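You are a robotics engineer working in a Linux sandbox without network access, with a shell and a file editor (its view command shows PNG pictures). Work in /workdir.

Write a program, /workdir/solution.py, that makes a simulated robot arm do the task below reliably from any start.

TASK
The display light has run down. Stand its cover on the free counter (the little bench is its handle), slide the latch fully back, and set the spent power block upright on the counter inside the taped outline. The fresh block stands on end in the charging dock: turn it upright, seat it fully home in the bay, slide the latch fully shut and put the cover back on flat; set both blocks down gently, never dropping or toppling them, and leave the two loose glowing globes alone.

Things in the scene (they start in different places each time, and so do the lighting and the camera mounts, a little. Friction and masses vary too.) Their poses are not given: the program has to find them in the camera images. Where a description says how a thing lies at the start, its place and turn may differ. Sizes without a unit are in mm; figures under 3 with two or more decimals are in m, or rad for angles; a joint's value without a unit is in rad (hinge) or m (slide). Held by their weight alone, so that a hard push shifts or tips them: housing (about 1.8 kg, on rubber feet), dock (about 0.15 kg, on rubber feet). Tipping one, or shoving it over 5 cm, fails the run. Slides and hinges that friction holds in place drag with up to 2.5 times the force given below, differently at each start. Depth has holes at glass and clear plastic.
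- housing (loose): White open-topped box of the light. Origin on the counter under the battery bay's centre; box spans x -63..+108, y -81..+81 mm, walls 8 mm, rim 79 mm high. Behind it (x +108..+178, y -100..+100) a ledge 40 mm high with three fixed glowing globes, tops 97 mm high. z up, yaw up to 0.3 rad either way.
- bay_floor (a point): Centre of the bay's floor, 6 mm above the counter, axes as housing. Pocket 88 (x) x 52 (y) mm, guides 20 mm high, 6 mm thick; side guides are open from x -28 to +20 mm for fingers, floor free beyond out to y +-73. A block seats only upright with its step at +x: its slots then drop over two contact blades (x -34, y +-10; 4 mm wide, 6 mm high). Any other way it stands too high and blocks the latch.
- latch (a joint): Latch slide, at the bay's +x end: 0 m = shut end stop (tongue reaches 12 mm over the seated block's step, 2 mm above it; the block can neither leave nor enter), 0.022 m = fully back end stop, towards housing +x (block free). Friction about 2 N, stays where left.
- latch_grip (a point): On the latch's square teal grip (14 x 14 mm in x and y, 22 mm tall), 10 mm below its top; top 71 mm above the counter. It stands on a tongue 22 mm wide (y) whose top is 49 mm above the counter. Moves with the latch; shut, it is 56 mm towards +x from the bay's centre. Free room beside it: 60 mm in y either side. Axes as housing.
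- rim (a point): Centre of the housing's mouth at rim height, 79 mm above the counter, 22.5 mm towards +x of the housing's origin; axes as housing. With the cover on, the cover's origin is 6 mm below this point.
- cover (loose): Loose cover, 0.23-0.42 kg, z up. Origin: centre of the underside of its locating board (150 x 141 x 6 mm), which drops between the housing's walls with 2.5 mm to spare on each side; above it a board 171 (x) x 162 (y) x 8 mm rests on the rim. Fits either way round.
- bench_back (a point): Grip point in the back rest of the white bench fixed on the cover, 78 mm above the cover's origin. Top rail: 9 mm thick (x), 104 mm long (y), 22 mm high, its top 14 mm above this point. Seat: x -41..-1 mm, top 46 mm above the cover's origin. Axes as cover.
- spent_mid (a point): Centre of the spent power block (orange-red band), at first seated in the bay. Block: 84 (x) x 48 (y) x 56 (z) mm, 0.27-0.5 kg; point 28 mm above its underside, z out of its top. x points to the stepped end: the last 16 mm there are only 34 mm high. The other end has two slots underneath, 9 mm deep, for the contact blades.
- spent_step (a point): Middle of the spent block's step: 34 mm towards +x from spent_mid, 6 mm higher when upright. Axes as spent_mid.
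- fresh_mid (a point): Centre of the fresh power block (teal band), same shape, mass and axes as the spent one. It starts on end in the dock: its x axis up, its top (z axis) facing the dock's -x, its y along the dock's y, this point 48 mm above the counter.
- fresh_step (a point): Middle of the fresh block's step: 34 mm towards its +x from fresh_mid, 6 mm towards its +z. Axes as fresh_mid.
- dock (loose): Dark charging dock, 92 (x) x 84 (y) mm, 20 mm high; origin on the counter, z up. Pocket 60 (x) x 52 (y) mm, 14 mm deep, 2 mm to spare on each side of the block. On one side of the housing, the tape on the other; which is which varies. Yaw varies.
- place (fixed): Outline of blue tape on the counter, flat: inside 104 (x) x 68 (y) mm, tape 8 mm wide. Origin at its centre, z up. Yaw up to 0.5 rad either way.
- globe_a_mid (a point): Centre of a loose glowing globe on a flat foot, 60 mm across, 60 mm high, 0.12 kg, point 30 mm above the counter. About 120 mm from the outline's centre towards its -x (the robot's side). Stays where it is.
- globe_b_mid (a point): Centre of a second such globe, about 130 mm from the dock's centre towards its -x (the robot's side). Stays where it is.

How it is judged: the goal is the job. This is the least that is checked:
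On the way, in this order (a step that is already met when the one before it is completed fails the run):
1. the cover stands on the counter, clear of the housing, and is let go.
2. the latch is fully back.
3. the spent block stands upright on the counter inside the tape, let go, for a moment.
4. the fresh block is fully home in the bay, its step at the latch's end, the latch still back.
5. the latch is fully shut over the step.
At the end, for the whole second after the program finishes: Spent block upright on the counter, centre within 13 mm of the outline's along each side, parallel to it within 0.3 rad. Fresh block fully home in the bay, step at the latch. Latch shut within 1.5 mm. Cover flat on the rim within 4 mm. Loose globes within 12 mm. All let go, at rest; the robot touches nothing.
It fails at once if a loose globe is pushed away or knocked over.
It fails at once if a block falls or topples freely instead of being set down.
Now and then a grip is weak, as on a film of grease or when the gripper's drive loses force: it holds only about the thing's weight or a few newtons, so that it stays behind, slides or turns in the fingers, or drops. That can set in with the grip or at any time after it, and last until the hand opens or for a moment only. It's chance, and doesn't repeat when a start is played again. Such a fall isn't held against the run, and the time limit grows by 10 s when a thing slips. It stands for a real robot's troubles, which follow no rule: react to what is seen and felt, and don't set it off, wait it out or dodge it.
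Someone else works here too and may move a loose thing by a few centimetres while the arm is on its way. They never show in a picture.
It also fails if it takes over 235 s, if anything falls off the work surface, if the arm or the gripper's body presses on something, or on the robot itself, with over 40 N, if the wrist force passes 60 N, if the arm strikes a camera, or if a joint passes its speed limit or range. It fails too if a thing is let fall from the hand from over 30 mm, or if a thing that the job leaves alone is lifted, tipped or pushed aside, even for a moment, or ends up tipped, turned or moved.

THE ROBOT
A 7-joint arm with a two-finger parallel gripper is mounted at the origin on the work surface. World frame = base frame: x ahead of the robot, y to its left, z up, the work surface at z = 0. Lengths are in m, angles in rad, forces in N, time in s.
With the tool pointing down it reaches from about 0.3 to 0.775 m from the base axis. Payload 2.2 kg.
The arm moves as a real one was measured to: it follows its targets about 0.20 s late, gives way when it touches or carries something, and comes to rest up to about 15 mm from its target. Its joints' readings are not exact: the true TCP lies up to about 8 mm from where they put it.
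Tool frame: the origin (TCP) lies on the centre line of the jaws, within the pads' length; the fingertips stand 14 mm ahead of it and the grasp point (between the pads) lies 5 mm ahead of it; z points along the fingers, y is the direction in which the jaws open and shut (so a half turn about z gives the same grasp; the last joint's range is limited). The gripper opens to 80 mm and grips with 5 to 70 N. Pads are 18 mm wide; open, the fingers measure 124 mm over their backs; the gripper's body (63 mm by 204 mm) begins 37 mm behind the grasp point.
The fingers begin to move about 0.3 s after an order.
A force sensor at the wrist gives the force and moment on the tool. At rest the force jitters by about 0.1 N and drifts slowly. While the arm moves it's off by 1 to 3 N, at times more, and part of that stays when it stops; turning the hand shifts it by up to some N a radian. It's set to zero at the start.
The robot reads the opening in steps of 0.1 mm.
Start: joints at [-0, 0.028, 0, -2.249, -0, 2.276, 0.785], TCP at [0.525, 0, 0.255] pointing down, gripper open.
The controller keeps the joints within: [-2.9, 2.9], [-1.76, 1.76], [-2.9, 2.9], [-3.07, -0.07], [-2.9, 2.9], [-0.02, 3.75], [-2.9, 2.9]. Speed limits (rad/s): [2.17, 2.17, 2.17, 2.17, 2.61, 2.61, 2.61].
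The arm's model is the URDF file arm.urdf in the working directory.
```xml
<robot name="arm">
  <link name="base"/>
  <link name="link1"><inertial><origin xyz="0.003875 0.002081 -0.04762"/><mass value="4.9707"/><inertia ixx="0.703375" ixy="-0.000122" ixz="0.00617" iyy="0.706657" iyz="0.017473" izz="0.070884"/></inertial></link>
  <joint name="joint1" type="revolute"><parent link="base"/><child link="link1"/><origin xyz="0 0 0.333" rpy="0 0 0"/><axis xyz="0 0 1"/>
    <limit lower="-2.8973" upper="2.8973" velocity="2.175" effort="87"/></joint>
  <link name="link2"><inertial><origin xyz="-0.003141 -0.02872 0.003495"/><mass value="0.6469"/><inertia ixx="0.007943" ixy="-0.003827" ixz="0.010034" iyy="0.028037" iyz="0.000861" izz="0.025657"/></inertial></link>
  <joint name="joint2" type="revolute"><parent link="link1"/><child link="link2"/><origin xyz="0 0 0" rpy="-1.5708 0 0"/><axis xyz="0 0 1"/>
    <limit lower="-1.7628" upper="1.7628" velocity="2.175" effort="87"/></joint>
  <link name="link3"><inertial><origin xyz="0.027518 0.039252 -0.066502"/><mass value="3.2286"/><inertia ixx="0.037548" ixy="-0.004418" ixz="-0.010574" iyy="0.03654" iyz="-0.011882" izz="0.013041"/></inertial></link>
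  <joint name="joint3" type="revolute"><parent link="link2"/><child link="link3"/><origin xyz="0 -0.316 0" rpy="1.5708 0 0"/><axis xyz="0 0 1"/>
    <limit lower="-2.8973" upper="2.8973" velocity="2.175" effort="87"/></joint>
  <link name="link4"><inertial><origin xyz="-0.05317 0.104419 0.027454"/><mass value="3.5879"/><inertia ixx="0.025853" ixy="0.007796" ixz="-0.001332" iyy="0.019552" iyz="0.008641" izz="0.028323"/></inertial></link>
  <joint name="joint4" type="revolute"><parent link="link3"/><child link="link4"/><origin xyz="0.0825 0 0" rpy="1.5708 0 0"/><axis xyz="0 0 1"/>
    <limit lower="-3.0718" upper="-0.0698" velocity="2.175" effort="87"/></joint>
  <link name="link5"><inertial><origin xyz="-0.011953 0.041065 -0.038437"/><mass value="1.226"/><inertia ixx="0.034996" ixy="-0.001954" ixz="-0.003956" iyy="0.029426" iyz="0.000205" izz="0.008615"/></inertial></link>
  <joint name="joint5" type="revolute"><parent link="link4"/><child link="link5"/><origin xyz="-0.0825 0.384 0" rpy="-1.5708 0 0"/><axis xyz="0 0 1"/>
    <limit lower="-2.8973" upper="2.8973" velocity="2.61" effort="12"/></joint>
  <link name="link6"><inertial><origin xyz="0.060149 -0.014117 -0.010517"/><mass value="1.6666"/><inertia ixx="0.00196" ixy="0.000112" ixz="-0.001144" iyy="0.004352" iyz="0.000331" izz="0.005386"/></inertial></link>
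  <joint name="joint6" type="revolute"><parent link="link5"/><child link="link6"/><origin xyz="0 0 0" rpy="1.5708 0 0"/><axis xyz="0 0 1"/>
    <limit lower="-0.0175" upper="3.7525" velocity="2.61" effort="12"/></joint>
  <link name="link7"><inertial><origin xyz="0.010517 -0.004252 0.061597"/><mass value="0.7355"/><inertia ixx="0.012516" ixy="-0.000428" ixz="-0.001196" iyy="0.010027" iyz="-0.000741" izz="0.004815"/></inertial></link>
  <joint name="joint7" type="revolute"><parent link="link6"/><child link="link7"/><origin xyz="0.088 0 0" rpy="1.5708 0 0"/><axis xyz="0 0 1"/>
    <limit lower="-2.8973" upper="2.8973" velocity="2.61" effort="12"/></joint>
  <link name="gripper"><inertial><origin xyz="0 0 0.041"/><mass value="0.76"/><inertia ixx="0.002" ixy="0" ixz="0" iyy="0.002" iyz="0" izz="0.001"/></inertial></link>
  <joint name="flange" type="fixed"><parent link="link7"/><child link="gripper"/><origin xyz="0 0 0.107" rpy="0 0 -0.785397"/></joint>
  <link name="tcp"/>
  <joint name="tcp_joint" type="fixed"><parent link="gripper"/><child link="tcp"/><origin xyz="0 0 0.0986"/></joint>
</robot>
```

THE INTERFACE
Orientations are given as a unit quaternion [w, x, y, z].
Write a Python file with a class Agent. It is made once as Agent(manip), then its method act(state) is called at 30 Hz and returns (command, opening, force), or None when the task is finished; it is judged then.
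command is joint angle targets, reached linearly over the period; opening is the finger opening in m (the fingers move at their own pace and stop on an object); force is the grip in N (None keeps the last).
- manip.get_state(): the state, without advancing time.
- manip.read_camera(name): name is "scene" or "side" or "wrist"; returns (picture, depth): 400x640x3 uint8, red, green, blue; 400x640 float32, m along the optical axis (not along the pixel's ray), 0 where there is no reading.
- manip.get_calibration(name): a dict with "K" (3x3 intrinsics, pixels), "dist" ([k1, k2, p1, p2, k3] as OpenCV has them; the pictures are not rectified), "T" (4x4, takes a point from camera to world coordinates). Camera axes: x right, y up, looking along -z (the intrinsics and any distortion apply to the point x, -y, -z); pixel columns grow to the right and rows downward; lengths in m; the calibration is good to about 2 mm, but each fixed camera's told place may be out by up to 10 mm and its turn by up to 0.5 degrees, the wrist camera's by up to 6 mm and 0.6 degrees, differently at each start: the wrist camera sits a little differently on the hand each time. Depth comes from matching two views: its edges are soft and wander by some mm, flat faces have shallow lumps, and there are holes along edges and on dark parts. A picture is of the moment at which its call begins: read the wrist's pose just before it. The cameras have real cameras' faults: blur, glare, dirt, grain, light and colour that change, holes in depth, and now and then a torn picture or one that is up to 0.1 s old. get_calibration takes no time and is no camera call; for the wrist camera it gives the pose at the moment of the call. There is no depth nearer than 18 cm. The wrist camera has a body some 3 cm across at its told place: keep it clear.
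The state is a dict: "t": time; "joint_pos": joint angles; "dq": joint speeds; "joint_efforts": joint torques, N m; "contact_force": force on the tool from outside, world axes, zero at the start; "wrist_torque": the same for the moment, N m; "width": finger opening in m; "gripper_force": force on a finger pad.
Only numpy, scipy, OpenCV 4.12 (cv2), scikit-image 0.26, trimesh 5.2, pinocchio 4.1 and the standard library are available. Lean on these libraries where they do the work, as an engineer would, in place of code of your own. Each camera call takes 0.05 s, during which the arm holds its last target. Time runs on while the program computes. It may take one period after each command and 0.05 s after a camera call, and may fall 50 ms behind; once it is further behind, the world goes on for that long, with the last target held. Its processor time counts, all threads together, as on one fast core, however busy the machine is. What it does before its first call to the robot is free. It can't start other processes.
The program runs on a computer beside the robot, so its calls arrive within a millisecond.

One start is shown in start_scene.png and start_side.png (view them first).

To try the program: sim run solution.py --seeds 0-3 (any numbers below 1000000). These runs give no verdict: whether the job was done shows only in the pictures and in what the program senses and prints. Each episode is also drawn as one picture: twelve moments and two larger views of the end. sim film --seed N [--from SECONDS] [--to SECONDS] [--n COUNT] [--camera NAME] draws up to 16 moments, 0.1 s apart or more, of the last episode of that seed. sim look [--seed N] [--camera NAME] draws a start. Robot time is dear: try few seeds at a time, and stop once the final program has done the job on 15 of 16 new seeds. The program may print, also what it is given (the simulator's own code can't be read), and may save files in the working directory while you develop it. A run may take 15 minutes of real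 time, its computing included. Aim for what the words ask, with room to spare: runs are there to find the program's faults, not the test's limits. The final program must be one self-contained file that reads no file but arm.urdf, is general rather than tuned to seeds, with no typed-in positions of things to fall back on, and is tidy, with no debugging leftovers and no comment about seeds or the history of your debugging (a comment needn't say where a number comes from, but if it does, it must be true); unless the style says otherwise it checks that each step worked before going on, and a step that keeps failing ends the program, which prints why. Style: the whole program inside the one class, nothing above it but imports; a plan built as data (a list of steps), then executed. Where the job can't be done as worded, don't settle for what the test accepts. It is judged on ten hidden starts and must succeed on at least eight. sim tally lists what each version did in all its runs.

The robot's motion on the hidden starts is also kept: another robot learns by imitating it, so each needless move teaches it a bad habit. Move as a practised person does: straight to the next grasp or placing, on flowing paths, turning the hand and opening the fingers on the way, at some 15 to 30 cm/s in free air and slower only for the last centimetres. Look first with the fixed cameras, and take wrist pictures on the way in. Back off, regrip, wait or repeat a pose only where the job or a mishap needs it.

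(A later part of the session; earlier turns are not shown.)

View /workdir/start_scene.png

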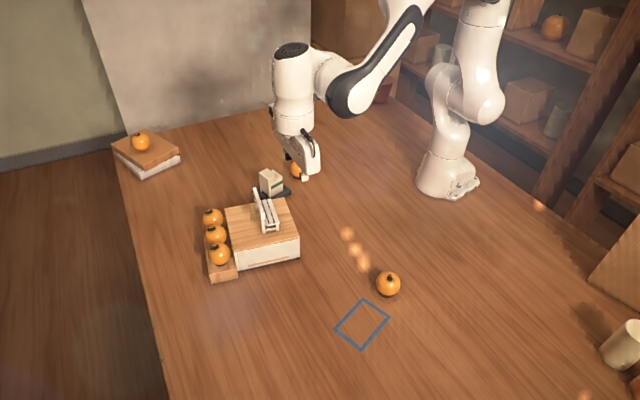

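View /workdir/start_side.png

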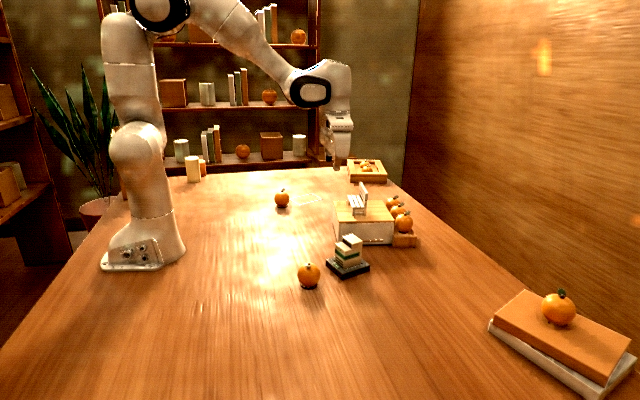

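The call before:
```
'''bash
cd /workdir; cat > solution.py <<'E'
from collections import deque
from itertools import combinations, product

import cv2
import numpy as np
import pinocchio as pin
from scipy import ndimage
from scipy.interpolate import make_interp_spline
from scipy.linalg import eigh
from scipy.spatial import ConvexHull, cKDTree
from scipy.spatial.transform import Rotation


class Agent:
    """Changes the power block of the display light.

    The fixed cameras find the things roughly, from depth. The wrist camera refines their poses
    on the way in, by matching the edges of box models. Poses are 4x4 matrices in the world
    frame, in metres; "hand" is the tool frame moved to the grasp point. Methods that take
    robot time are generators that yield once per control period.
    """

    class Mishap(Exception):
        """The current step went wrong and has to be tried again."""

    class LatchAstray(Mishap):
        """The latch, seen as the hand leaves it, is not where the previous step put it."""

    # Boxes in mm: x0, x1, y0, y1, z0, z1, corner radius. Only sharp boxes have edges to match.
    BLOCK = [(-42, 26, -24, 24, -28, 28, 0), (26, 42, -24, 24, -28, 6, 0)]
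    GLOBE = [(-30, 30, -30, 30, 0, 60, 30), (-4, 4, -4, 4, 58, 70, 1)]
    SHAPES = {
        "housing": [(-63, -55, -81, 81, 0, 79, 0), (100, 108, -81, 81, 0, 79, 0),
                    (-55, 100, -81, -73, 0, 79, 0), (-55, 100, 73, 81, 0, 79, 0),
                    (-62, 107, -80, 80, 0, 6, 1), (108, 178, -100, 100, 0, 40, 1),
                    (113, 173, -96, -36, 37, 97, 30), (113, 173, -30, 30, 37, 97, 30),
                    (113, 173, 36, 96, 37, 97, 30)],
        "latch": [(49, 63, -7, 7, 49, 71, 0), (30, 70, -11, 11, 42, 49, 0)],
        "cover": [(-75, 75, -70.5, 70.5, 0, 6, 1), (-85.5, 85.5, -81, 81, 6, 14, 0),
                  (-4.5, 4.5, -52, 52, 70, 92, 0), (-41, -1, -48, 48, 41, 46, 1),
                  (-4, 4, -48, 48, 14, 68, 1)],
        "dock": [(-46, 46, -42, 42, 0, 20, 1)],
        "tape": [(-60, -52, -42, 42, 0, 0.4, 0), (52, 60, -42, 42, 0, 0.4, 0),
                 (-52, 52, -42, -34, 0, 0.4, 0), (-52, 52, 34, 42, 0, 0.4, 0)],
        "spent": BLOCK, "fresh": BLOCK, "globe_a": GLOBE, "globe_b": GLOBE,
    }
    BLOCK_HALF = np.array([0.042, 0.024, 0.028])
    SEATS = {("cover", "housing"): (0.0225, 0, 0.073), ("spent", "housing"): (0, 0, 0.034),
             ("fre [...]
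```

        usable = (radius > 0.34) & (radius < 0.68) & (room > (0.08 if name == "cover" else 0.03))
        if name == "cover":
            for other in ("tape", "dock"):
                usable &= np.linalg.norm(spots - self.at[other][:2, 3], axis=1) > 0.19
        spots, here = spots[usable], flat[:2, 3]
        way = spots - here
        cost = np.linalg.norm(way, axis=1)
        for globe in ("globe_a", "globe_b"):
            offset = self.at[globe][:2, 3] - here
            along = np.clip(way @ offset / ((way ** 2).sum(1) + 1e-9), 0, 1)
            miss = np.linalg.norm(along[:, None] * way - offset, axis=1)
            cost += 4 * np.maximum((0.14 if name == "cover" else 0.085) - miss, 0)
        if onward is not None:
            cost += np.linalg.norm(spots - onward[:2, 3], axis=1)
        cost = cost[:, None] + 0.1 * np.abs(turns)
        thing, hand = self.skins[name][0][::7], self.apply(grasp, self.hand_points)
        for i, j in zip(*np.unravel_index(np.argsort(cost, axis=None), cost.shape)):
            spot = self.pose(yaw=turns[j]) @ flat
            spot[:2, 3] = spots[i]
            if heights[self.cells(self.apply(spot, thing))].any():
                continue
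            points = self.apply(spot, hand)
            if (points[:, 2] - heights[self.cells(points)]).min() > 0.004 \
                    and self.reachable(spot @ grasp):
                return spot
        raise self.Mishap(f"there is no room for the {name} on the counter")

    # ------------------------------------------------------------------ motion

    def move(self, stops, goal=None, watched=None, gate=None, until=None):
        """Flow through the (pose, speed) stops; return whether `until` ended the move.

        The path follows the changes of goal() as pictures of the watched and the held thing
        come in. It passes stop number `gate` only once they have been seen, and `until`
        counts from there on.
        """
        path, times = self.timed_path(stops)
        planned = self.to_vector(goal()) if goal else None
        gate_time = times[gate] if gate else 0.0
        wanted, eased, shift = np.zeros((3, 6))
        calm = self.wrench(6)[:3]
        clock, rate, misses, seen = 0.0, 1.0, 0, not gate
        now, last_picture = self.state["t"] - self.PERIOD, self.state["t"]
        while clock < times[-1]:
            if self.picture_next:
                self.picture_next = False
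                ok = self.watch(watched, goal(), clock > gate_time - 0.7 and not seen)
                last_picture = self.state["t"]
                if gate_time - 0.7 < clock and not seen:
                    seen, misses = ok, misses + (not ok)
                    if misses in (3, 6) and not ok and watched:
                        self.survey([watched])
                    if misses > 8:
                        raise self.Mishap(f"the {watched or self.held} is not to be seen")
            step, now = min(self.state["t"] - now, 0.1), self.state["t"]
            if goal and (clock > times[1] - 0.1 or len(stops) == 1):
                wanted = self.to_vector(goal()) - planned
            blend = 1 - np.exp(-step / 0.09)
            limit = np.repeat([self.NEAR, 0.8], 3) * step
            eased = eased + np.clip(blend * (wanted - eased), -limit, limit)
            shift = shift + blend * (eased - shift)
            ready = seen and np.abs((wanted - shift) * [1, 1, 1, 0.08, 0.08, 0.08]).max() < 0.004
            halt = gate and not ready and clock > gate_time - 0.15
            rate = np.clip(rate + (-step if halt else step) / 0.3, 0, 1)
            clock += rate * step
            self.target = self.to_pose(path(min(clock, times[-1])) + shift)
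            if goal and clock > 0.3:
                self.touching = False
            if self.held and self.grip_lost():
                raise self.Mishap(f"the {self.held} slipped from the fingers")
            if np.linalg.norm(self.wrench(2)[:3] - calm) > 22:
                raise self.Mishap("the hand ran into something")
            if until and clock > gate_time and until():
                return True
            if goal and now - last_picture > 0.19 and not self.touching:
                near = np.linalg.norm((goal() - self.target)[:2, 3]) < 0.07
                self.picture_next = near or self.latch_to_check is not None
            yield
        self.picture_next = False
        return False

    def timed_path(self, stops):
        """A smooth path over time, and when it is at its start, at each stop and at its end."""
        knots = np.array([self.to_vector(pose) for pose in [self.target] + [s[0] for s in stops]])
        spans, joints = [], self.joints
        for start, end, (_, speed) in zip(knots, knots[1:], stops):
            span = max(np.linalg.norm((end - start)[:3]) / speed,
                       np.linalg.norm((end - start)[3:]) / self.TURN_RATE, 1e-3)
            count = int(span / 0.05) + 1
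            for vector in np.linspace(start, end, count + 1)[1:]:
                before = joints
                joints, error = self.inverse(self.to_pose(vector), joints, 3)
                if error > 0.01:
                    raise self.Mishap("the way leads out of the arm's reach")
                span = max(span, count * np.abs(joints - before).max() / 1.6)
            spans.append(span)
        times = np.r_[0, np.cumsum(spans)]
        tick, half = 0.01, 0.24
        window = np.hanning(round(2 * half / tick) + 1)
        clock = np.arange(0, times[-1] + 2 * half + tick, tick)
        samples = make_interp_spline(times, knots, k=1)(np.clip(clock - half, 0, times[-1]))
        samples = ndimage.convolve1d(samples, window / window.sum(), axis=0, mode="nearest")
        return make_interp_spline(clock, samples, k=1), np.r_[times + half, clock[-1]]

    def wait(self, seconds):
        for _ in range(round(seconds / self.PERIOD)):
            yield

    def hold_here(self, press=0.0):
        """Make the hand's present pose its target, or a pose a little below it."""
        self.target = self.pose(z=-press) @ self.hand()
        self.joints = self.inverse(self.target, self.state["joint_pos"] + self.joint_offset, 2, 0)[0]
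        self.trail = deque([(self.state["t"] - k * self.PERIOD, self.joints) for k in (2, 1)],
                           maxlen=8)
        self.last_target, self.picture_next = self.target, False

    def wrench(self, count):
        return np.mean(list(self.forces)[-count:], axis=0)

    def hand(self):
        joints = self.state["joint_pos"] + self.joint_offset
        return self.kinematics(joints)[0]

    def kinematics(self, joints):
        jacobian = pin.computeFrameJacobian(self.model, self.data, joints, self.tool,
                                            pin.LOCAL_WORLD_ALIGNED)
        return pin.updateFramePlacement(self.model, self.data, self.tool).homogeneous, jacobian

    def inverse(self, pose, joints, rounds, relax=0.06):
        """Joints for a hand pose, easing towards an untwisted arm; and the error that is left."""
        low, high = self.model.lowerPositionLimit, self.model.upperPositionLimit
        twist = np.array([0, 0, 1, 0, 8, 0, 0])
        for _ in range(rounds):
            hand, jacobian = self.kinematics(joints)
            error = np.r_[(pose - hand)[:3, 3], pin.log3(pose[:3, :3] @ hand[:3, :3].T)]
            excess = joints - np.clip(joints, low + 0.15, high - 0.15)
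            change = np.linalg.solve(
                1e5 * jacobian.T @ jacobian + np.diag(1 + twist + 30 * (excess != 0)),
                1e5 * jacobian.T @ error - relax * (twist * joints + 30 * excess))
            change /= max(1, np.abs(change).max() / 0.3)
            joints = np.clip(joints + change, low + 0.06, high - 0.06)
        return joints, np.abs(error).max()

    def reachable(self, pose):
        x, y, _, yaw = self.to_vector(pose)[:4]
        bearing = np.arctan2(y, x)
        start = np.array([bearing, 0.4, 0, -2.2, 0, 2.6, np.pi / 4 + bearing - yaw])
        joints, error = self.inverse(pose, start, 25)
        spare = np.minimum(joints - self.model.lowerPositionLimit,
                           self.model.upperPositionLimit - joints)
        return error < 0.001 and spare.min() > 0.12 and spare[6] > 0.25 and joints[3] < -0.9

    def joint_command(self):
        """Joint targets that make the soft, sticky arm follow the hand's target closely."""
        now = self.state["t"]
        relax = min(0.06, 10 * np.abs(self.target - self.last_target).max())
        (t0, q0), (t1, q1) = self.trail[-2], self.trail[-1]
        change = self.inverse(self.target, self.joints, 2, relax)[0] - q1
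        self.joints = q1 + change / max(1, np.abs(change).max() / (1.8 * (now - t1)))
        self.last_target = self.target
        self.trail.append((now, self.joints))
        trail = make_interp_spline(*zip(*self.trail), k=1)
        before, after = (q1 - q0) / (t1 - t0), (self.joints - q1) / (now - t1)
        acceleration = 2 * (after - before) / (now - t0)
        velocity = after + acceleration * ((now - t1) / 2 - self.PERIOD)
        error = trail(now - self.LAG) - self.joint_offset - self.state["joint_pos"]
        speed_error = trail(now - self.LAG, 1) - self.state["dq"]
        if not self.touching:
            self.integral += 3 * self.PERIOD * np.clip(error, -0.01, 0.01)
            self.integral = np.clip(self.integral, -0.04, 0.04)
        self.payload += 0.2 * ((3.5 if self.held else 0) - self.payload)

        jacobian = self.kinematics(self.joints)[1]
        stiffness = self.JOINT_STIFFNESS + jacobian.T @ self.TOOL_STIFFNESS @ jacobian
        damping = self.JOINT_DAMPING + jacobian.T @ self.TOOL_DAMPING @ jacobian
        inertia = pin.crba(self.model, self.data, self.joints) + 0.03 * np.eye(7)
        torque = (damping @ velocity + inertia @ np.clip(acceleration, -6, 6) + self.TORQUE_BIAS
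                  + self.FRICTION * np.tanh((velocity + error) / 0.008)
                  + jacobian[2] * self.payload)
        lead = 0.025 if self.picture_next else 0.0  # half of the hold that a picture causes
        command = (trail(now - self.PERIOD + lead) - self.joint_offset + self.integral
                   + np.linalg.solve(stiffness, torque) + 0.8 * error + 0.04 * speed_error)
        return np.clip(command, self.model.lowerPositionLimit + 0.02,
                       self.model.upperPositionLimit - 0.02)

    # ------------------------------------------------------------------ the wrist camera

    def calibrate_wrist(self):
        """Find how the camera sits on the hand, from the fingertips and from the counter."""
        self.state = self.manip.get_state()
        calibration = self.manip.get_calibration("wrist")
        self.lens, self.rays["wrist"] = calibration["K"], self.pixel_rays(calibration)
        self.joint_offset = np.zeros(7)
        self.mount = np.linalg.inv(self.hand()) @ calibration["T"]
        depths = [self.manip.read_camera("wrist")[1] for _ in range(3)]
        found = np.median([self.finger_outline(depth) for depth in depths], axis=0)
        half = self.state["width"] / 2 - 0.0006
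        marks = np.array([[0.0035, -half, 0.006], [0.0035, half, 0.006], [0.009, -half, 0.009]])

        def outline(offset):
            pixels = self.project(self.pose(*offset) @ self.mount, marks)[0]
            return np.array([pixels[0, 0], pixels[1, 0], pixels[2, 1]])

        offset = np.zeros(3)
        for _ in range(3):
            slope = np.array([outline(offset + d) - outline(offset) for d in 1e-4 * np.eye(3)]).T
            offset += 1e-4 * np.linalg.solve(slope, found - outline(offset))
        if np.linalg.norm(offset) < 0.012:
            self.mount = self.pose(*offset) @ self.mount
        self.doubt = np.diag(np.r_[0, np.full(5, 0.006), 0, 0.005, 0.005, 0] ** 2)
        self.calibrating = True
        self.level_wrist(depths[-1], 0.0005)

    @staticmethod
    def finger_outline(depth):
        """Columns of the pads' faces and row of the tips: the fingers are too near to have depth."""
        labels = ndimage.label(cv2.medianBlur((depth == 0).astype(np.uint8), 5))[0]
        columns, rows = [], []
        for side, view in ((1, labels[:, :400]), (-1, labels[:, :399:-1])):
            finger = view == np.bincount(view[-1], minlength=2)[1:].argmax() + 1
            top = finger.any(1).argmax()
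            face = view.shape[1] - 0.5 - finger[top + 15:top + 40, ::-1].argmax(1).mean()
            columns.append(face if side > 0 else depth.shape[1] - 1 - face)
            rows.append(np.median(finger[:, max(int(face) - 55, 0):int(face) - 18].argmax(0)))
        return columns + [np.mean(rows)]

    def level_wrist(self, depth, height_noise):
        """Kalman update of the joint offsets and the camera's tilt: the counter is at z = 0."""
        hand, jacobian = self.kinematics(self.shutter_joints(depth) + self.joint_offset)
        points = self.apply(hand @ self.mount,
                            (self.rays["wrist"][::5, ::5] * depth[::5, ::5, None]).reshape(-1, 3))
        points = points[np.abs(points[:, 2]) < 0.02]
        if len(points) < 1500:
            return
        slope_x, slope_y, height = self.fit_plane(points - [*hand[:2, 3], 0], (0.005, 0.002, 0.002))
        effect = np.c_[jacobian[2:5], np.r_[np.zeros((1, 3)), hand[:2, :3]]]
        noise = np.diag([height_noise, 0.002, 0.002]) ** 2
        gain = self.doubt @ effect.T @ np.linalg.inv(effect @ self.doubt @ effect.T + noise)
        change = gain @ [-height, -slope_y, slope_x]
        self.doubt -= gain @ effect @ self.doubt
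        self.joint_offset = self.joint_offset + change[:7]
        self.mount = self.screw(np.r_[0, 0, 0, change[7:]]) @ self.mount

    def shutter_joints(self, depth):
        return self.state["joint_pos"]

    def wrist_view(self):
        self.state = self.manip.get_state()
        picture, depth = self.manip.read_camera("wrist")
        if self.calibrating:
            self.level_wrist(depth, 0.01)
        hand, jacobian = self.kinematics(self.state["joint_pos"] + self.joint_offset)
        motion = jacobian @ self.state["dq"]
        self.state = self.manip.get_state()
        shades = np.log(np.arange(256, dtype=np.float32) + 30)
        return {"hand": hand, "eye": hand @ self.mount, "depth": depth,
                "image": cv2.GaussianBlur(cv2.LUT(picture, shades), (0, 0), 1.0),
                "speed": np.linalg.norm(motion[:2]) + 0.1 * np.linalg.norm(motion[3:])}

    def watch(self, name, goal, decisive):
        """Take a picture on the way; return whether it showed the held and the watched thing."""
        view = self.wrist_view()
        if self.latch_to_check is not None:
            self.check_latch(view)
        seen = not self.held or self.see_grip(view)
        if name and self.held == "cover":
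            if decisive:
                self.survey([name])
        elif name and np.linalg.norm((goal - view["hand"])[:2, 3]) < 0.1:
            seen &= self.see(name, view)
        return seen

    def see(self, name, view):
        """Refine the pose of a resting thing; return whether it was recognised."""
        if self.rests_on.get(name) == "housing" and name != "cover":
            name = "housing"
        parts = [part for part in self.group(name) if part != "latch"]
        pose = self.at[name]
        frame = self.pose(*pose[:3, 3])
        change, quality = self.fit_edges(view, {part: self.at[part] for part in parts}, frame,
                                         (0, 1, 5), [0.02, 0.02, 0.001, 1e-4, 1e-4, 0.2])
        if quality < 0.5 or abs(change[2]) > 0.005:
            return False
        change[2:5] = 0
        change *= max(0.85 / (1 + (view["speed"] / 0.1) ** 2), 0.4)
        moved = frame @ self.screw(change) @ np.linalg.inv(frame)
        if self.rests_on.get(name) in ("housing", "dock"):
            name = self.rests_on[name]
        self.relocate(name, moved @ self.at[name])
        return True

    def see_grip(self, view):
        """Refine the pose of the held thing in the hand; return whether it was recognised."""
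        hand = view["hand"]
        spread = [0.004, 0.001, 0.004, 0.002, 0.03, 0.01]
        change, quality = self.fit_edges(view, {self.held: hand @ self.grip}, hand, (0, 2, 4), spread)
        if quality < 0.5:
            return False
        if np.abs(change * [1, 1, 1, 0.06, 0.06, 0.06]).max() > 0.003:
            self.grip = self.screw(change) @ self.grip
        return True

    def check_latch(self, view):
        frame = self.at["latch"] @ self.pose(0.056, 0, 0.06)
        change, quality = self.fit_edges(view, {"latch": self.at["latch"]}, frame, (0, 1, 5),
                                         [0.02, 0.002, 0.0005, 1e-4, 1e-4, 0.01])
        self.latch_doubts += 1
        if self.latch_doubts > 3:
            self.latch_to_check = None

    def project(self, eye, points):
        local = self.apply(np.linalg.inv(eye), points) * [1, -1, -1]
        depth = np.maximum(local[:, 2], 1e-3)
        return (local / depth[:, None]) @ self.lens[:2].T, depth

    def visible_edges(self, view, parts):
        """Points on the parts' edges that the camera sees, their directions and their weights."""
        eye = view["eye"][:3, 3]
        rows = []
        for name, pose in parts.items():
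            edges = self.edges[name] @ pose[:3, :3].T
            edges[:, 0] += pose[:3, 3]
            rows.append(edges)
        points, first, second = np.vstack(rows).transpose(1, 0, 2)
        facing = sum(((eye - points) * normal).sum(1) > 0 for normal in (first, second))
        pixels, depth = self.project(view["eye"], points)
        keep = ((facing > 0) & (depth > 0.03) & (points[:, 2] > 0.0002)
                & (pixels > 5).all(1) & (pixels < [634, 394]).all(1))
        solids = [(self.hand_boxes(self.state["width"])[:2], view["hand"])]
        poses = {**self.at, **({self.held: view["hand"] @ self.grip} if self.held else {}), **parts}
        solids += [(self.boxes[name], pose) for name, pose in poses.items()
                   if np.linalg.norm(pose[:2, 3] - view["hand"][:2, 3]) < 0.25]
        lifted = points + 0.0002 * (first + second)
        for boxes, pose in solids:
            back = np.linalg.inv(pose)
            keep[keep] = ~self.hidden(self.apply(back, lifted[keep]), self.apply(back, eye), boxes)
        return points[keep], np.cross(first, second)[keep], np.where(facing[keep] == 1, 1, 0.3)

    def edge_profiles(self, view, points, directions, frame, reach):
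        """Edge strength across each model edge, and the pixels it moves per unit of motion."""
        pixels = self.project(view["eye"], points)[0]
        along = self.project(view["eye"], points + 1e-4 * directions)[0] - pixels
        along /= np.linalg.norm(along, axis=1, keepdims=True) + 1e-12
        across = along[:, ::-1] * [1, -1]
        axes = frame[:3, :3].T
        motions = [*axes] + [np.cross(axis, points - frame[:3, 3]) for axis in axes]
        slopes = np.array([((self.project(view["eye"], points + 1e-5 * motion)[0] - pixels)
                            * across).sum(1) for motion in motions]).T / 1e-5
        grid = pixels[:, None] + np.arange(-reach - 1, reach + 2)[:, None] * across[:, None]
        grid, along = grid.astype(np.float32), along.astype(np.float32)
        colour = sum(cv2.remap(view["image"], grid + k * along[:, None], None, cv2.INTER_LINEAR,
                               borderMode=cv2.BORDER_REPLICATE) for k in (-4.5, -1.5, 1.5, 4.5))
        step = (colour[:, 2:] - colour[:, :-2]) / 4
        return np.sqrt(np.einsum("ijk,ijk->ij", step, step)), slopes

    def fit_edges(self, view, parts, frame, searched, spread):
        """The motion in a frame that lays the parts' edges on the picture's, and a quality, 0 to 1.

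        Three of the six freedoms are searched on a grid; then all are refined, held back by
        their spreads. The quality is the share of edges matched in the worst direction.
        """
        points, directions, weights = self.visible_edges(view, parts)
        if weights.sum() < 8:
            return np.zeros(6), 0.0
        every = slice(None, None, len(points) // 200 + 1)
        points, directions, weights = points[every], directions[every], weights[every]
        rows, searched, reach = np.arange(len(points)), list(searched), 80
        strength, slopes = self.edge_profiles(view, points, directions, frame, reach)
        faint = max(2.5 * np.median(strength[:, reach - 25:reach + 25]), 0.025)
        peaks = strength * (strength == ndimage.maximum_filter1d(strength, 5, axis=1))
        peaks = peaks ** 2 / (peaks ** 2 + (1.5 * faint) ** 2)
        bump = -(np.arange(-7, 8)[None] / 7.0) ** 2
        reward = ndimage.grey_dilation(peaks, structure=bump) * weights[:, None]
        grid = np.mgrid[-8:9, -8:9, -4:5].reshape(3, -1).T * [0.002, 0.002, 0.03]
        index = (grid @ slopes[:, searched].T + reach + 0.5).astype(int).clip(0, 2 * reach)
        score = reward[rows, index].sum(1) / weights.sum()
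        change = np.zeros(6)
        change[searched] = grid[np.argmax(score - np.linalg.norm(grid * [5, 5, 0.3], axis=1))]

        prior = np.diag(1 / np.square(spread))
        for reach in (8, 5, 4):
            moved = frame @ self.screw(change) @ np.linalg.inv(frame)
            strength, slopes = self.edge_profiles(view, self.apply(moved, points),
                                                  directions @ moved[:3, :3].T, frame, reach)
            peak = strength[:, 1:-1].argmax(1) + 1
            left, top, right = (strength[rows, peak + k] for k in (-1, 0, 1))
            found = (top >= left) & (top >= right) & (top > faint)
            offset = peak - reach + found * (right - left) / (2 * (2 * top - left - right) + 1e-6)
            update = np.zeros(6)
            for _ in range(4):
                miss = offset - slopes @ update
                trust = 0.2 * weights * found / (1 + (miss / (0.3 * reach)) ** 2) ** 2
                update = np.linalg.solve(slopes.T * trust @ slopes + prior,
                                         slopes.T * trust @ offset - prior @ change)
            change += update
        matched = found & (np.abs(offset - slopes @ update) < 2.5)
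        slopes = slopes[:, searched] * [1, 1, 25] / 3000
        quality = eigh(slopes.T * (weights * matched) @ slopes,
                       slopes.T * weights @ slopes + 0.3 * np.eye(3), eigvals_only=True)[0]
        return change, quality

    # ------------------------------------------------------------------ the fixed cameras

    @staticmethod
    def pixel_rays(calibration):
        x, y = cv2.initInverseRectificationMap(calibration["K"], calibration["dist"], None,
                                               np.eye(3), (640, 400), cv2.CV_32FC1)
        return np.dstack([x, -y, -np.ones_like(x)])

    def calibrate_fixed(self, camera):
        calibration = self.manip.get_calibration(camera)
        self.cameras[camera], self.rays[camera] = calibration["T"], self.pixel_rays(calibration)

    def level_fixed(self, camera, depth):
        """Correct a fixed camera's tilt and height so that it sees the counter at z = 0."""
        points = self.apply(self.cameras[camera],
                            (self.rays[camera][::4, ::4] * depth[::4, ::4, None]).reshape(-1, 3))
        points = points[(np.abs(points[:, 2]) < 0.03) & self.within_reach(points)]
        centre = self.pose(*points[:, :2].mean(0))
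        slope_x, slope_y, height = self.fit_plane(points - centre[:3, 3], (0.012, 0.006, 0.005))
        self.cameras[camera] = (centre @ self.screw([0, 0, -height, -slope_y, slope_x, 0])
                                @ np.linalg.inv(centre) @ self.cameras[camera])

    def register_fixed(self):
        """Shift the fixed cameras so that they see the housing where the hand has found it."""
        for camera, cloud in zip(self.FIXED_CAMERAS, self.fixed_clouds()):
            found, share = self.fit_depth("housing", [self.at["housing"]], [cloud], self.at)
            error = self.apply(self.at["housing"], np.array([0.04, 0, 0])) \
                - self.apply(found, np.array([0.04, 0, 0]))
            if share > 0.6 and np.linalg.norm(error) < 0.03:
                self.cameras[camera] = self.pose(*error) @ self.cameras[camera]

    def fixed_clouds(self):
        clouds = [self.cloud(camera, self.cameras[camera], self.manip.read_camera(camera)[1])
                  for camera in self.FIXED_CAMERAS]
        self.state = self.manip.get_state()
        return clouds

    def cloud(self, camera, eye, depth):
        """A camera's place, and the points it sees above the counter, less the smeared edges."""
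        smooth = cv2.medianBlur(depth, 3)
        jump = cv2.morphologyEx(smooth, cv2.MORPH_GRADIENT, np.ones((3, 3), np.uint8))
        height = self.rays[camera] @ eye[2, :3].astype(np.float32) * depth + eye[2, 3]
        keep = (depth > 0) & (jump < 0.022 * depth) & (height > 0.009) & (height < 0.19)
        points = self.apply(eye, self.rays[camera][keep] * depth[keep, None])
        return eye[:3, 3], points[self.within_reach(points)]

    @staticmethod
    def within_reach(points):
        radius = np.hypot(points[..., 0], points[..., 1])
        return (radius > 0.2) & (radius < 0.85) & (points[..., 0] > 0.05)

    def densest(self, points, size):
        density = ndimage.gaussian_filter(1.0 * (self.raster(points) > 0), size / self.CELL / 3)
        return self.MAP_CORNER + self.CELL * np.array(ndimage.maximum_position(density))

    def unexplained(self, points, names, margin=0.012):
        """The points that lie neither on the named things nor on the hand."""
        solids = [(self.boxes[name], self.at[name]) for name in names if name != "tape"]
        for boxes, pose in solids + [(self.hand_boxes(self.state["width"]), self.hand())]:
            local = self.apply(np.linalg.inv(pose), points)
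            near = ((local > boxes[:, 0:6:2].min(0) - margin)
                    & (local < boxes[:, 1:6:2].max(0) + margin)).all(1)
            near[near] = self.distance(local[near], boxes) < margin
            points = points[~near]
        return points

    def survey(self, names):
        """Look with the fixed cameras whether someone has moved the named things."""
        clouds = self.fixed_clouds()
        bases = [self.rests_on[name] if self.rests_on.get(name) in ("housing", "dock") else name
                 for name in names if name not in ("tape", self.held)]
        for name in dict.fromkeys(bases):
            found, share = self.fit_depth(name, [self.at[name]], clouds, self.at)
            change = np.linalg.inv(self.at[name]) @ found
            moved = np.linalg.norm(change[:3, 3]) + 0.05 * np.linalg.norm(pin.log3(change[:3, :3]))
            if share > 0.6 and moved > 0.005:
                self.relocate(name, found)

    def fit_depth(self, name, starts, clouds, others, freedoms=(0, 1, 5)):
        """The best pose of a thing by point-to-plane ICP, and the share of points it explains."""
        parts, freedoms = self.group(name), list(freedoms)
        inside = [np.linalg.inv(self.at[name]) @ self.at[part] for part in parts]
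        skin = np.vstack([self.apply(pose, self.skins[part][0]) for part, pose in zip(parts, inside)])
        normals = np.vstack([self.skins[part][1] @ pose[:3, :3].T for part, pose in zip(parts, inside)])
        samples = []
        for eye, points in clouds:
            local = self.apply(np.linalg.inv(starts[0]), points)
            points = points[((local > skin.min(0) - 0.06) & (local < skin.max(0) + 0.06)).all(1)]
            points = self.unexplained(points[::len(points) // 1500 + 1],
                                      [other for other in others if other not in parts])
            if len(points) > 15:
                samples.append((eye, points[::len(points) // 500 + 1]))
        best = (starts[0], 0.0)
        for pose in starts if samples else []:
            views = []
            for eye, points in samples:
                facing = ((self.apply(np.linalg.inv(pose), eye) - skin) * normals).sum(1) > 0
                views.append((points, cKDTree(skin[facing], balanced_tree=False), normals[facing]))
            for scale in np.geomspace(0.03, 0.003, 12):
                rows = []
                for points, tree, faces in views:
                    gap, nearest = tree.query(self.apply(np.linalg.inv(pose), points))
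                    normal = faces[nearest] @ pose[:3, :3].T
                    miss = ((points - self.apply(pose, tree.data[nearest])) * normal).sum(1)
                    rows.append(np.c_[normal, np.cross(points - pose[:3, 3], normal), miss, gap])
                rows = np.vstack(rows)
                slopes, trust = rows[:, freedoms], 1 / (1 + (rows[:, 7] / scale) ** 2)
                damping = np.diag(np.repeat([0.5, 0.001], 3)[freedoms])
                change = np.zeros(6)
                change[freedoms] = np.linalg.solve(slopes.T * trust @ slopes + damping,
                                                   slopes.T * trust @ rows[:, 6])
                centre = self.pose(*pose[:3, 3])
                pose = centre @ self.screw(change) @ np.linalg.inv(centre) @ pose
            share = np.mean(1 / (1 + (rows[:, 7] / 0.007) ** 4))
            if share > best[1]:
                best = (pose, share)
        return best

    def find_tape(self, shots):
        """Match the outline to a top view of how much bluer than its surroundings the counter is."""
        cell = 0.004
        ground = np.mgrid[0.2:0.85:cell, -0.6:0.6:cell, 0:1][..., 0].transpose(1, 2, 0)
        evidence = np.zeros(ground.shape[:2], np.float32)
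        for camera, (picture, depth) in shots.items():
            calibration = self.manip.get_calibration(camera)
            colour = picture.astype(np.float32)
            blue = (colour[..., 2] - colour[..., 0]) / (colour[..., 2] + colour[..., 0] + 30)
            flat = cv2.undistort(np.dstack([blue, cv2.medianBlur(depth, 5)]),
                                 calibration["K"], calibration["dist"])
            local = self.apply(np.linalg.inv(self.cameras[camera]), ground) * [1, -1, -1]
            pixels = (local / local[..., 2:] @ calibration["K"][:2].T).astype(np.float32)
            blue, distance = cv2.split(cv2.remap(flat, pixels, None, cv2.INTER_LINEAR))
            bare = np.abs(distance - local[..., 2]) < 0.02
            ridge = cv2.morphologyEx(blue, cv2.MORPH_TOPHAT, np.ones((7, 7), np.uint8))
            evidence += np.minimum(ridge, 0.3) * bare
        evidence[self.obstacle_footprints(ground)] = 0
        patch = np.mgrid[-20:21, -20:21, 0:1][..., 0].transpose(1, 2, 0).reshape(-1, 3) * cell
        best = (0.0, None)
        for yaw in np.arange(-0.6, 0.61, 0.05):
            gap = self.distance(self.apply(self.pose(yaw=-yaw), patch), self.boxes["tape"])
            band, beside = np.exp(-(gap / 0.003) ** 2), np.exp(-((gap - 0.012) / 0.004) ** 2)
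            kernel = (band / band.sum() - beside / beside.sum()).reshape(41, 41)
            score = cv2.filter2D(evidence, -1, kernel)
            if score.max() > best[0]:
                best = (score.max(), self.pose(*ground[ndimage.maximum_position(score)], yaw))
        if best[0] < 0.04:
            raise self.Mishap("the taped outline is not to be seen")
        return best[1]

    def obstacle_footprints(self, ground):
        points = np.vstack([self.apply(pose, self.skins[name][0]) for name, pose in self.at.items()])
        return ndimage.maximum_filter(self.raster(points), 7)[self.cells(ground)] > 0

    # ------------------------------------------------------------------ geometry

    def group(self, name):
        """A thing and, if it is the housing or the dock, what it carries."""
        return [name] + [part for part, base in self.rests_on.items() if base == name != "tape"]

    def relocate(self, name, pose):
        change = pose @ np.linalg.inv(self.at[name])
        for part in self.group(name):
            self.at[part] = change @ self.at[part]

    @staticmethod
    def pose(x=0.0, y=0.0, z=0.0, yaw=0.0, pitch=0.0, roll=0.0):
        matrix = np.eye(4)
        matrix[:3, :3] = pin.rpy.rpyToMatrix(float(roll), float(pitch), float(yaw))
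        matrix[:3, 3] = x, y, z
        return matrix

    @staticmethod
    def screw(motion):
        """The matrix of a shift and a rotation vector."""
        motion = np.asarray(motion, float)
        return pin.SE3(pin.exp3(motion[3:]), motion[:3]).homogeneous

    def to_vector(self, hand):
        """Position, yaw, pitch and roll of a hand pose, the yaw within the last joint's sweep."""
        roll, pitch, yaw = pin.rpy.matrixToRpy((hand @ self.DOWN)[:3, :3].copy())
        middle = np.arctan2(hand[1, 3], hand[0, 3]) + np.pi / 4
        return np.r_[hand[:3, 3], middle + (yaw - middle + np.pi) % (2 * np.pi) - np.pi, pitch, roll]

    def to_pose(self, vector):
        return self.pose(*vector) @ self.DOWN

    @staticmethod
    def apply(pose, points):
        return points @ pose[:3, :3].T + pose[:3, 3]

    @staticmethod
    def turn_onto(source, target):
        return Rotation.align_vectors([target], [source])[0].as_matrix()

    @staticmethod
    def up_axis(pose):
        axis = np.abs(pose[2, :3]).argmax()
        return np.eye(3)[axis] * np.sign(pose[2, axis])

    @staticmethod
    def fit_plane(points, tolerances):
        """The two slopes and the height at the origin of the plane through most of the points."""
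        terms = np.c_[points[:, :2], np.ones(len(points))]
        plane = np.array([0, 0, np.median(points[:, 2])])
        for tolerance in tolerances:
            keep = np.abs(terms @ plane - points[:, 2]) < tolerance
            plane = np.linalg.lstsq(terms[keep], points[keep, 2], rcond=None)[0]
        return plane

    @staticmethod
    def hand_boxes(opening):
        """The two fingers, the gripper's body, the wrist and the camera, in the hand's frame."""
        half = 500 * opening
        return np.array([(-11, 11, half + 0.5, half + 22, -37, 10, 0),
                         (-11, 11, -half - 22, -half - 0.5, -37, 10, 0),
                         (-32, 32, -102, 102, -104, -37, 0), (-46, 46, -46, 46, -220, -104, 0),
                         (60, 95, -36, -1, -102, -67, 0)]) / 1000

    @staticmethod
    def distance(points, boxes):
        """Signed distance from points to a union of rounded boxes."""
        nearest = np.full(len(points), np.inf)
        for box in boxes:
            x, y, z = (np.maximum(box[0:6:2] - points, points - box[1:6:2]) + box[6]).T
            outside = np.sqrt(np.maximum(x, 0) ** 2 + np.maximum(y, 0) ** 2 + np.maximum(z, 0) ** 2)
            inside = np.minimum(np.maximum(np.maximum(x, y), z), 0)
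            nearest = np.minimum(nearest, outside + inside - box[6])
        return nearest

    @staticmethod
    def hidden(points, eye, boxes):
        """Which of the points have a box between them and the eye."""
        rays = (eye - points + 1e-12)[:, None]
        low = (boxes[:, 0:6:2] - points[:, None]) / rays
        high = (boxes[:, 1:6:2] - points[:, None]) / rays
        enter, leave = np.minimum(low, high).max(2), np.maximum(low, high).min(2)
        return ((enter < leave) & (leave > 0) & (enter < 1)).any(1)

    def skin(self, boxes, spacing):
        """Points on the outside of a union of rounded boxes, and their normals."""
        points, normals = [], []
        for box, axis, side in product(boxes, range(3), (0, 1)):
            low, high, radius = box[0:6:2], box[1:6:2], box[6]
            ticks = [np.linspace(a, b, 2 * int(np.ceil((b - a) / spacing)) + 1)[1::2]
                     for a, b in zip(low, high)]
            ticks[axis] = [box[2 * axis + side]]
            face = np.stack(np.meshgrid(*ticks), -1).reshape(-1, 3)
            normal = np.tile(np.eye(3)[axis] * (2 * side - 1), (len(face), 1))
            if radius:
                core = np.clip(face, low + radius, high - radius)
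                normal = (face - core) / np.linalg.norm(face - core, axis=1, keepdims=True)
                face = core + radius * normal
            points.append(face)
            normals.append(normal)
        points, normals = np.vstack(points), np.vstack(normals)
        outside = self.distance(points + 0.001 * normals, boxes) > 0.0005
        return points[outside], normals[outside]

    def sharp_edges(self, boxes):
        """Rows of a point on an outer edge of a union of boxes and the normals of its two faces."""
        rows = []
        for box, (a, b), (side_a, side_b) in product(boxes[boxes[:, 6] == 0],
                                                     combinations(range(3), 2),
                                                     product((0, 1), repeat=2)):
            along = 3 - a - b
            low, high = box[2 * along:2 * along + 2]
            for position in np.arange(low + 0.0015, high - 0.001, 0.0025):
                row = np.zeros((3, 3))
                row[0, [a, b, along]] = box[2 * a + side_a], box[2 * b + side_b], position
                row[1, a], row[2, b] = 2 * side_a - 1, 2 * side_b - 1
                rows.append(row)
        rows = np.reshape(rows, (-1, 3, 3))
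        skew = 0.0002 * (rows[:, 1] - rows[:, 2])
        return rows[(self.distance(rows[:, 0] + skew, boxes) > 0)
                    & (self.distance(rows[:, 0] - skew, boxes) > 0)]
E
cat > t.py <<'E'
import pickle,numpy as np,time,sys,cv2,pinocchio as pin
from solution import Agent
np.set_printoptions(precision=3,suppress=True,linewidth=200)
class M:
    def __init__(s,d): s.d=d;s.n=0
    def get_state(s): return s.d['st']
    def get_calibration(s,c): return s.d[c][0][0]
    def read_camera(s,c): s.n+=1;return s.d[c][s.n%len(s.d[c])][1:]
f=lambda T:np.r_[T[:2,3],np.arctan2(T[1,0],T[0,0])]
for i in range(18):
    d=pickle.load(open('data/s%d.pkl'%i,'rb'));A=Agent(M(d));A.state=d['st'];m0=np.linalg.inv(A.hand())@d['wrist'][0][0]['T'];t=time.process_time()
    for _ in A.find_things():pass
    print(i,'%.2f'%(time.process_time()-t),*[f(A.at[n]) for n in ('housing','dock','tape')],[(np.linalg.inv(A.at[b])@A.at[a])[:2,3] for a,b in (('globe_a','tape'),('globe_b','dock'))],((A.mount-m0)[:3,3]*1e3).round(1),(A.joint_offset*1e3).round(1)[1:6],(A.clutter>0).sum())
    if i==1:
        print(A.rays['scene'][0,0],cv2.undistortPoints(np.zeros((1,1,2)),d['scene'][0][0]['K'],d['scene'][0][0]['dist']))
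        log,pics=pickle.load(open('data/dyn.pkl','rb'));fe=A.fit_edges
        def g(*a):
            t=time.process_time();r=fe(*a);print('    ',r[0]*1e3,'q %.2f'%r[1],'%.3f'%(time.process_time()-t),end=' ');return r
        A.fit_edges=g
        for (st,cal,im,dep),n in zip([(d['st'],*d['wrist'][0])]+pics,['cover']*3+['fresh']*3+[0]+['tape']*5):
            if n:
              for k in range(2): d['st']=st;d['wrist']=[(cal,im,dep)];print(n,A.see(n,A.wrist_view()),f(A.at[n if n!='fresh' else 'dock'])*1e3)
E
OMP_NUM_THREADS=1 python t.py
```

```text
0 0.50 [ 0.617 -0.035 -0.286] [ 0.469 -0.228 -0.116] [ 0.468  0.26  -0.05 ] [array([-0.126,  0.024]), array([-0.116,  0.013])] [ 7.4 -2.4 -0.3] [ 6.2  0.  -4.9  1.2 -0. ] 92
1 0.33 [ 0.562 -0.027  0.271] [0.525 0.287 0.005] [ 0.52  -0.272 -0.25 ] [array([-0.121,  0.003]), array([-0.126,  0.012])] [ 6.5  4.2 -1. ] [ 4.8  0.2 -3.9  4.7 -0.7] 64
[-0.823  0.533 -1.   ] [[[-0.823 -0.533]]]
     [ 1.946 -2.289 -1.092  0.001  0.001 16.45 ] q 0.90 0.014 cover True [584.942 -22.835 284.916]
     [ 0.297 -0.307 -1.103  0.001  0.001  2.613] q 0.93 0.010 cover True [585.194 -23.095 287.137]
     [-6.139  4.715 -1.038  0.     0.001 -2.268] q 0.64 0.022 cover True [579.977 -19.088 285.209]
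     [-0.932  1.052 -0.998 -0.     0.001  0.02 ] q 0.81 0.015 cover True [579.185 -18.194 285.226]
     [-0.541  0.453 -0.559  0.    -0.004 -0.685] q 0.73 0.028 cover True [578.726 -17.81  284.644]
     [-0.065  0.17  -0.572  0.    -0.004 -0.003] q 0.74 0.018 cover True [578.67  -17.665 284.641]
     [ -2.445   2.504   0.157   0.     -0.    -45.56 ] q 0.96 0.011 fresh True [522.87  288.725 -33.761]
     [-1.217  1.348  0.175  0.    -0.    -4.958] q 0.96 0.010 fresh True [521.835 289.871 -37.975]
     [-1.278  0.985  0.303  0.    -0.     1.28 ] q 0.98 0.010 fresh True [520.75  290.708 -36.887]
     [-0.472  0.626  0.289  0.    -0.     1.128] q 0.98 0.010 fresh True [520.348 291.24  -35.928]
     [ 1.599 -0.34  -0.533  0.001 -0.001 -1.665] q 0.94 0.014 fresh True [521.707 290.952 -37.344]
     [ 0.241 -0.544 -0.51   0.001 -0.001 -0.878] q 0.94 0.013 fresh True [521.912 290.489 -38.09 ]
     [-0.135  4.961  0.309 -0.    -0.    33.32 ] q 0.97 0.013 tape True [ 519.885 -267.783 -221.679]
     [-0.286  0.405  0.336 -0.    -0.     4.299] q 0.98 0.012 tape True [ 519.642 -267.439 -218.024]
     [-0.189 -0.867  0.365 -0.    -0.    -0.272] q 0.97 0.012 tape True [ 519.482 -268.175 -218.255]
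     [-0.212 -0.363  0.384 -0.    -0.    -0.461] q 0.97 0.013 tape True [ 519.302 -268.484 -218.647]
     [-0.414  0.265  0.301 -0.    -0.    -0.222] q 0.97 0.014 tape True [ 518.95  -268.258 -218.835]
     [-0.208 -0.134  0.315 -0.    -0.    -0.37 ] q 0.97 0.015 tape True [ 518.773 -268.372 -219.15 ]
     [ 0.497 -0.185  0.346 -0.    -0.    -0.642] q 0.98 0.015 tape True [ 519.196 -268.529 -219.695]
     [-0.03  -0.142  0.361 -0.    -0.    -0.3  ] q 0.98 0.012 tape True [ 519.17 -268.65 -219.95]
     [-0.52  -0.001  0.396 -0.    -0.    -0.029] q 0.98 0.013 tape True [ 518.729 -268.651 -219.974]
     [-0.134 -0.063  0.403 -0.    -0.    -0.124] q 0.98 0.012 tape True [ 518.615 -268.704 -220.079]
2 0.44 [ 0.602 -0.013 -0.237] [ 0.528 -0.278  0.031] [ 0.496  0.332 -0.3  ] [array([-0.114, -0.002]), array([-0.131, -0.016])] [ 8.8 -0.4 -1.9] [ 3.8  0.3 -3.6  8.9 -2.7] 70
3 0.37 [ 0.58  -0.047  0.059] [0.475 0.324 0.213] [ 0.504 -0.24  -0.15 ] [array([-0.12 ,  0.009]), array([-0.125, -0.028])] [ 3.4 -0.5  0.2] [ 5.2  0.1 -4.2  3.7 -0.2] 53
4 0.35 [ 0.573 -0.035 -0.24 ] [ 0.511  0.246 -0.14 ] [ 0.48  -0.292  0.1  ] [array([-0.124, -0.004]), array([-0.134,  0.004])] [ 2.5 -0.1 -6.4] [ 6.1  0.2 -4.7  4.6  0.5] 98
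5 0.35 [ 0.534  0.038 -0.125] [ 0.517 -0.277  0.17 ] [ 0.52   0.264 -0.45 ] [array([-0.114, -0.015]), array([-0.137,  0.004])] [ 0.2 -1.4 -4.4] [ 1.4  0.3 -2.1  6.7 -4.7] 52
6 0.34 [ 0.618 -0.022 -0.071] [ 0.521 -0.333  0.186] [ 0.516  0.348 -0.05 ] [array([-0.122, -0.011]), array([-0.131,  0.004])] [ 4.  -2.   2.7] [ 2.1  0.2 -2.2  4.2 -2.6] 92
7 0.33 [ 0.605 -0.01  -0.167] [0.486 0.306 0.048] [ 0.54  -0.252  0.5  ] [array([-0.119, -0.   ]), array([-0.13 ,  0.007])] [ 3.3  1.9 -0.3] [ 4.5  0.3 -3.4  6.9  0.6] 32
8 0.35 [ 0.603 -0.032  0.17 ] [0.467 0.256 0.109] [ 0.504 -0.22   0.15 ] [array([-0.122, -0.005]), array([-0.129,  0.018])] [ 5.9  2.3 -0.2] [ 1.9  0.3 -2.2  9.2 -3.2] 56
9 0.37 [ 0.536 -0.023  0.17 ] [ 0.508 -0.309  0.197] [0.496 0.276 0.25 ] [array([-0.115,  0.008]), array([-0.136, -0.004])] [ 4.4 -1.6  0.7] [ 4.   0.3 -4.3  7.1 -5.4] 54
10 0.46 [ 0.565  0.008 -0.208] [0.483 0.29  0.215] [ 0.508 -0.272  0.4  ] [array([-0.125, -0.009]), array([-0.128, -0.015])] [ 7.8  3.3 -4.3] [ 6.   0.1 -4.9  3.3 -0.9] 56
11 0.50 [ 0.605 -0.038 -0.276] [0.45  0.242 0.189] [ 0.54  -0.252  0.05 ] [array([-0.122, -0.008]), array([-0.137,  0.003])] [ 9.3 -1.  -3.9] [ 5.5  0.4 -4.4 10.9 -0.5] 95
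12 0.49 [ 0.507  0.042 -0.208] [ 0.527 -0.214  0.153] [ 0.452  0.224 -0.35 ] [array([-0.115, -0.002]), array([-0.134,  0.021])] [2.1 0.3 1.7] [ 3.7  0.1 -3.4  3.6 -2.2] 64
13 0.47 [ 0.521  0.076 -0.144] [ 0.476 -0.264 -0.04 ] [0.424 0.284 0.   ] [array([-0.122, -0.016]), array([-0.132, -0.013])] [ 5.3 -2.4  0.7] [ 3.5  0.3 -3.9  8.9 -5.4] 89
14 0.53 [0.61  0.019 0.235] [0.507 0.26  0.097] [ 0.44  -0.304 -0.1  ] [array([-0.126, -0.01 ]), array([-0.129,  0.035])] [ 6.5 -1.3  0.5] [ 1.1  0.1 -2.   3.8 -5.6] 64
15 0.50 [ 0.551  0.017 -0.271] [0.464 0.241 0.187] [ 0.528 -0.332  0.45 ] [array([-0.117, -0.006]), array([-0.125, -0.008])] [2.7 5.4 1.4] [ 5.7  0.1 -3.8  3.9  3. ] 53
16 0.48 [ 0.62   0.005 -0.047] [ 0.508 -0.354  0.291] [ 0.424  0.316 -0.2  ] [array([-0.122,  0.012]), array([-0.129, -0.015])] [7.2 1.2 1.9] [ 1.8  0.3 -2.   7.9 -2.9] 67
17 0.47 [ 0.595 -0.024 -0.065] [ 0.421  0.274 -0.201] [ 0.492 -0.316 -0.3  ] [array([-0.123, -0.004]), array([-0.126,  0.005])] [0.4 1.4 2. ] [ 2.8  0.3 -2.9  8.9 -3.4] 87
```

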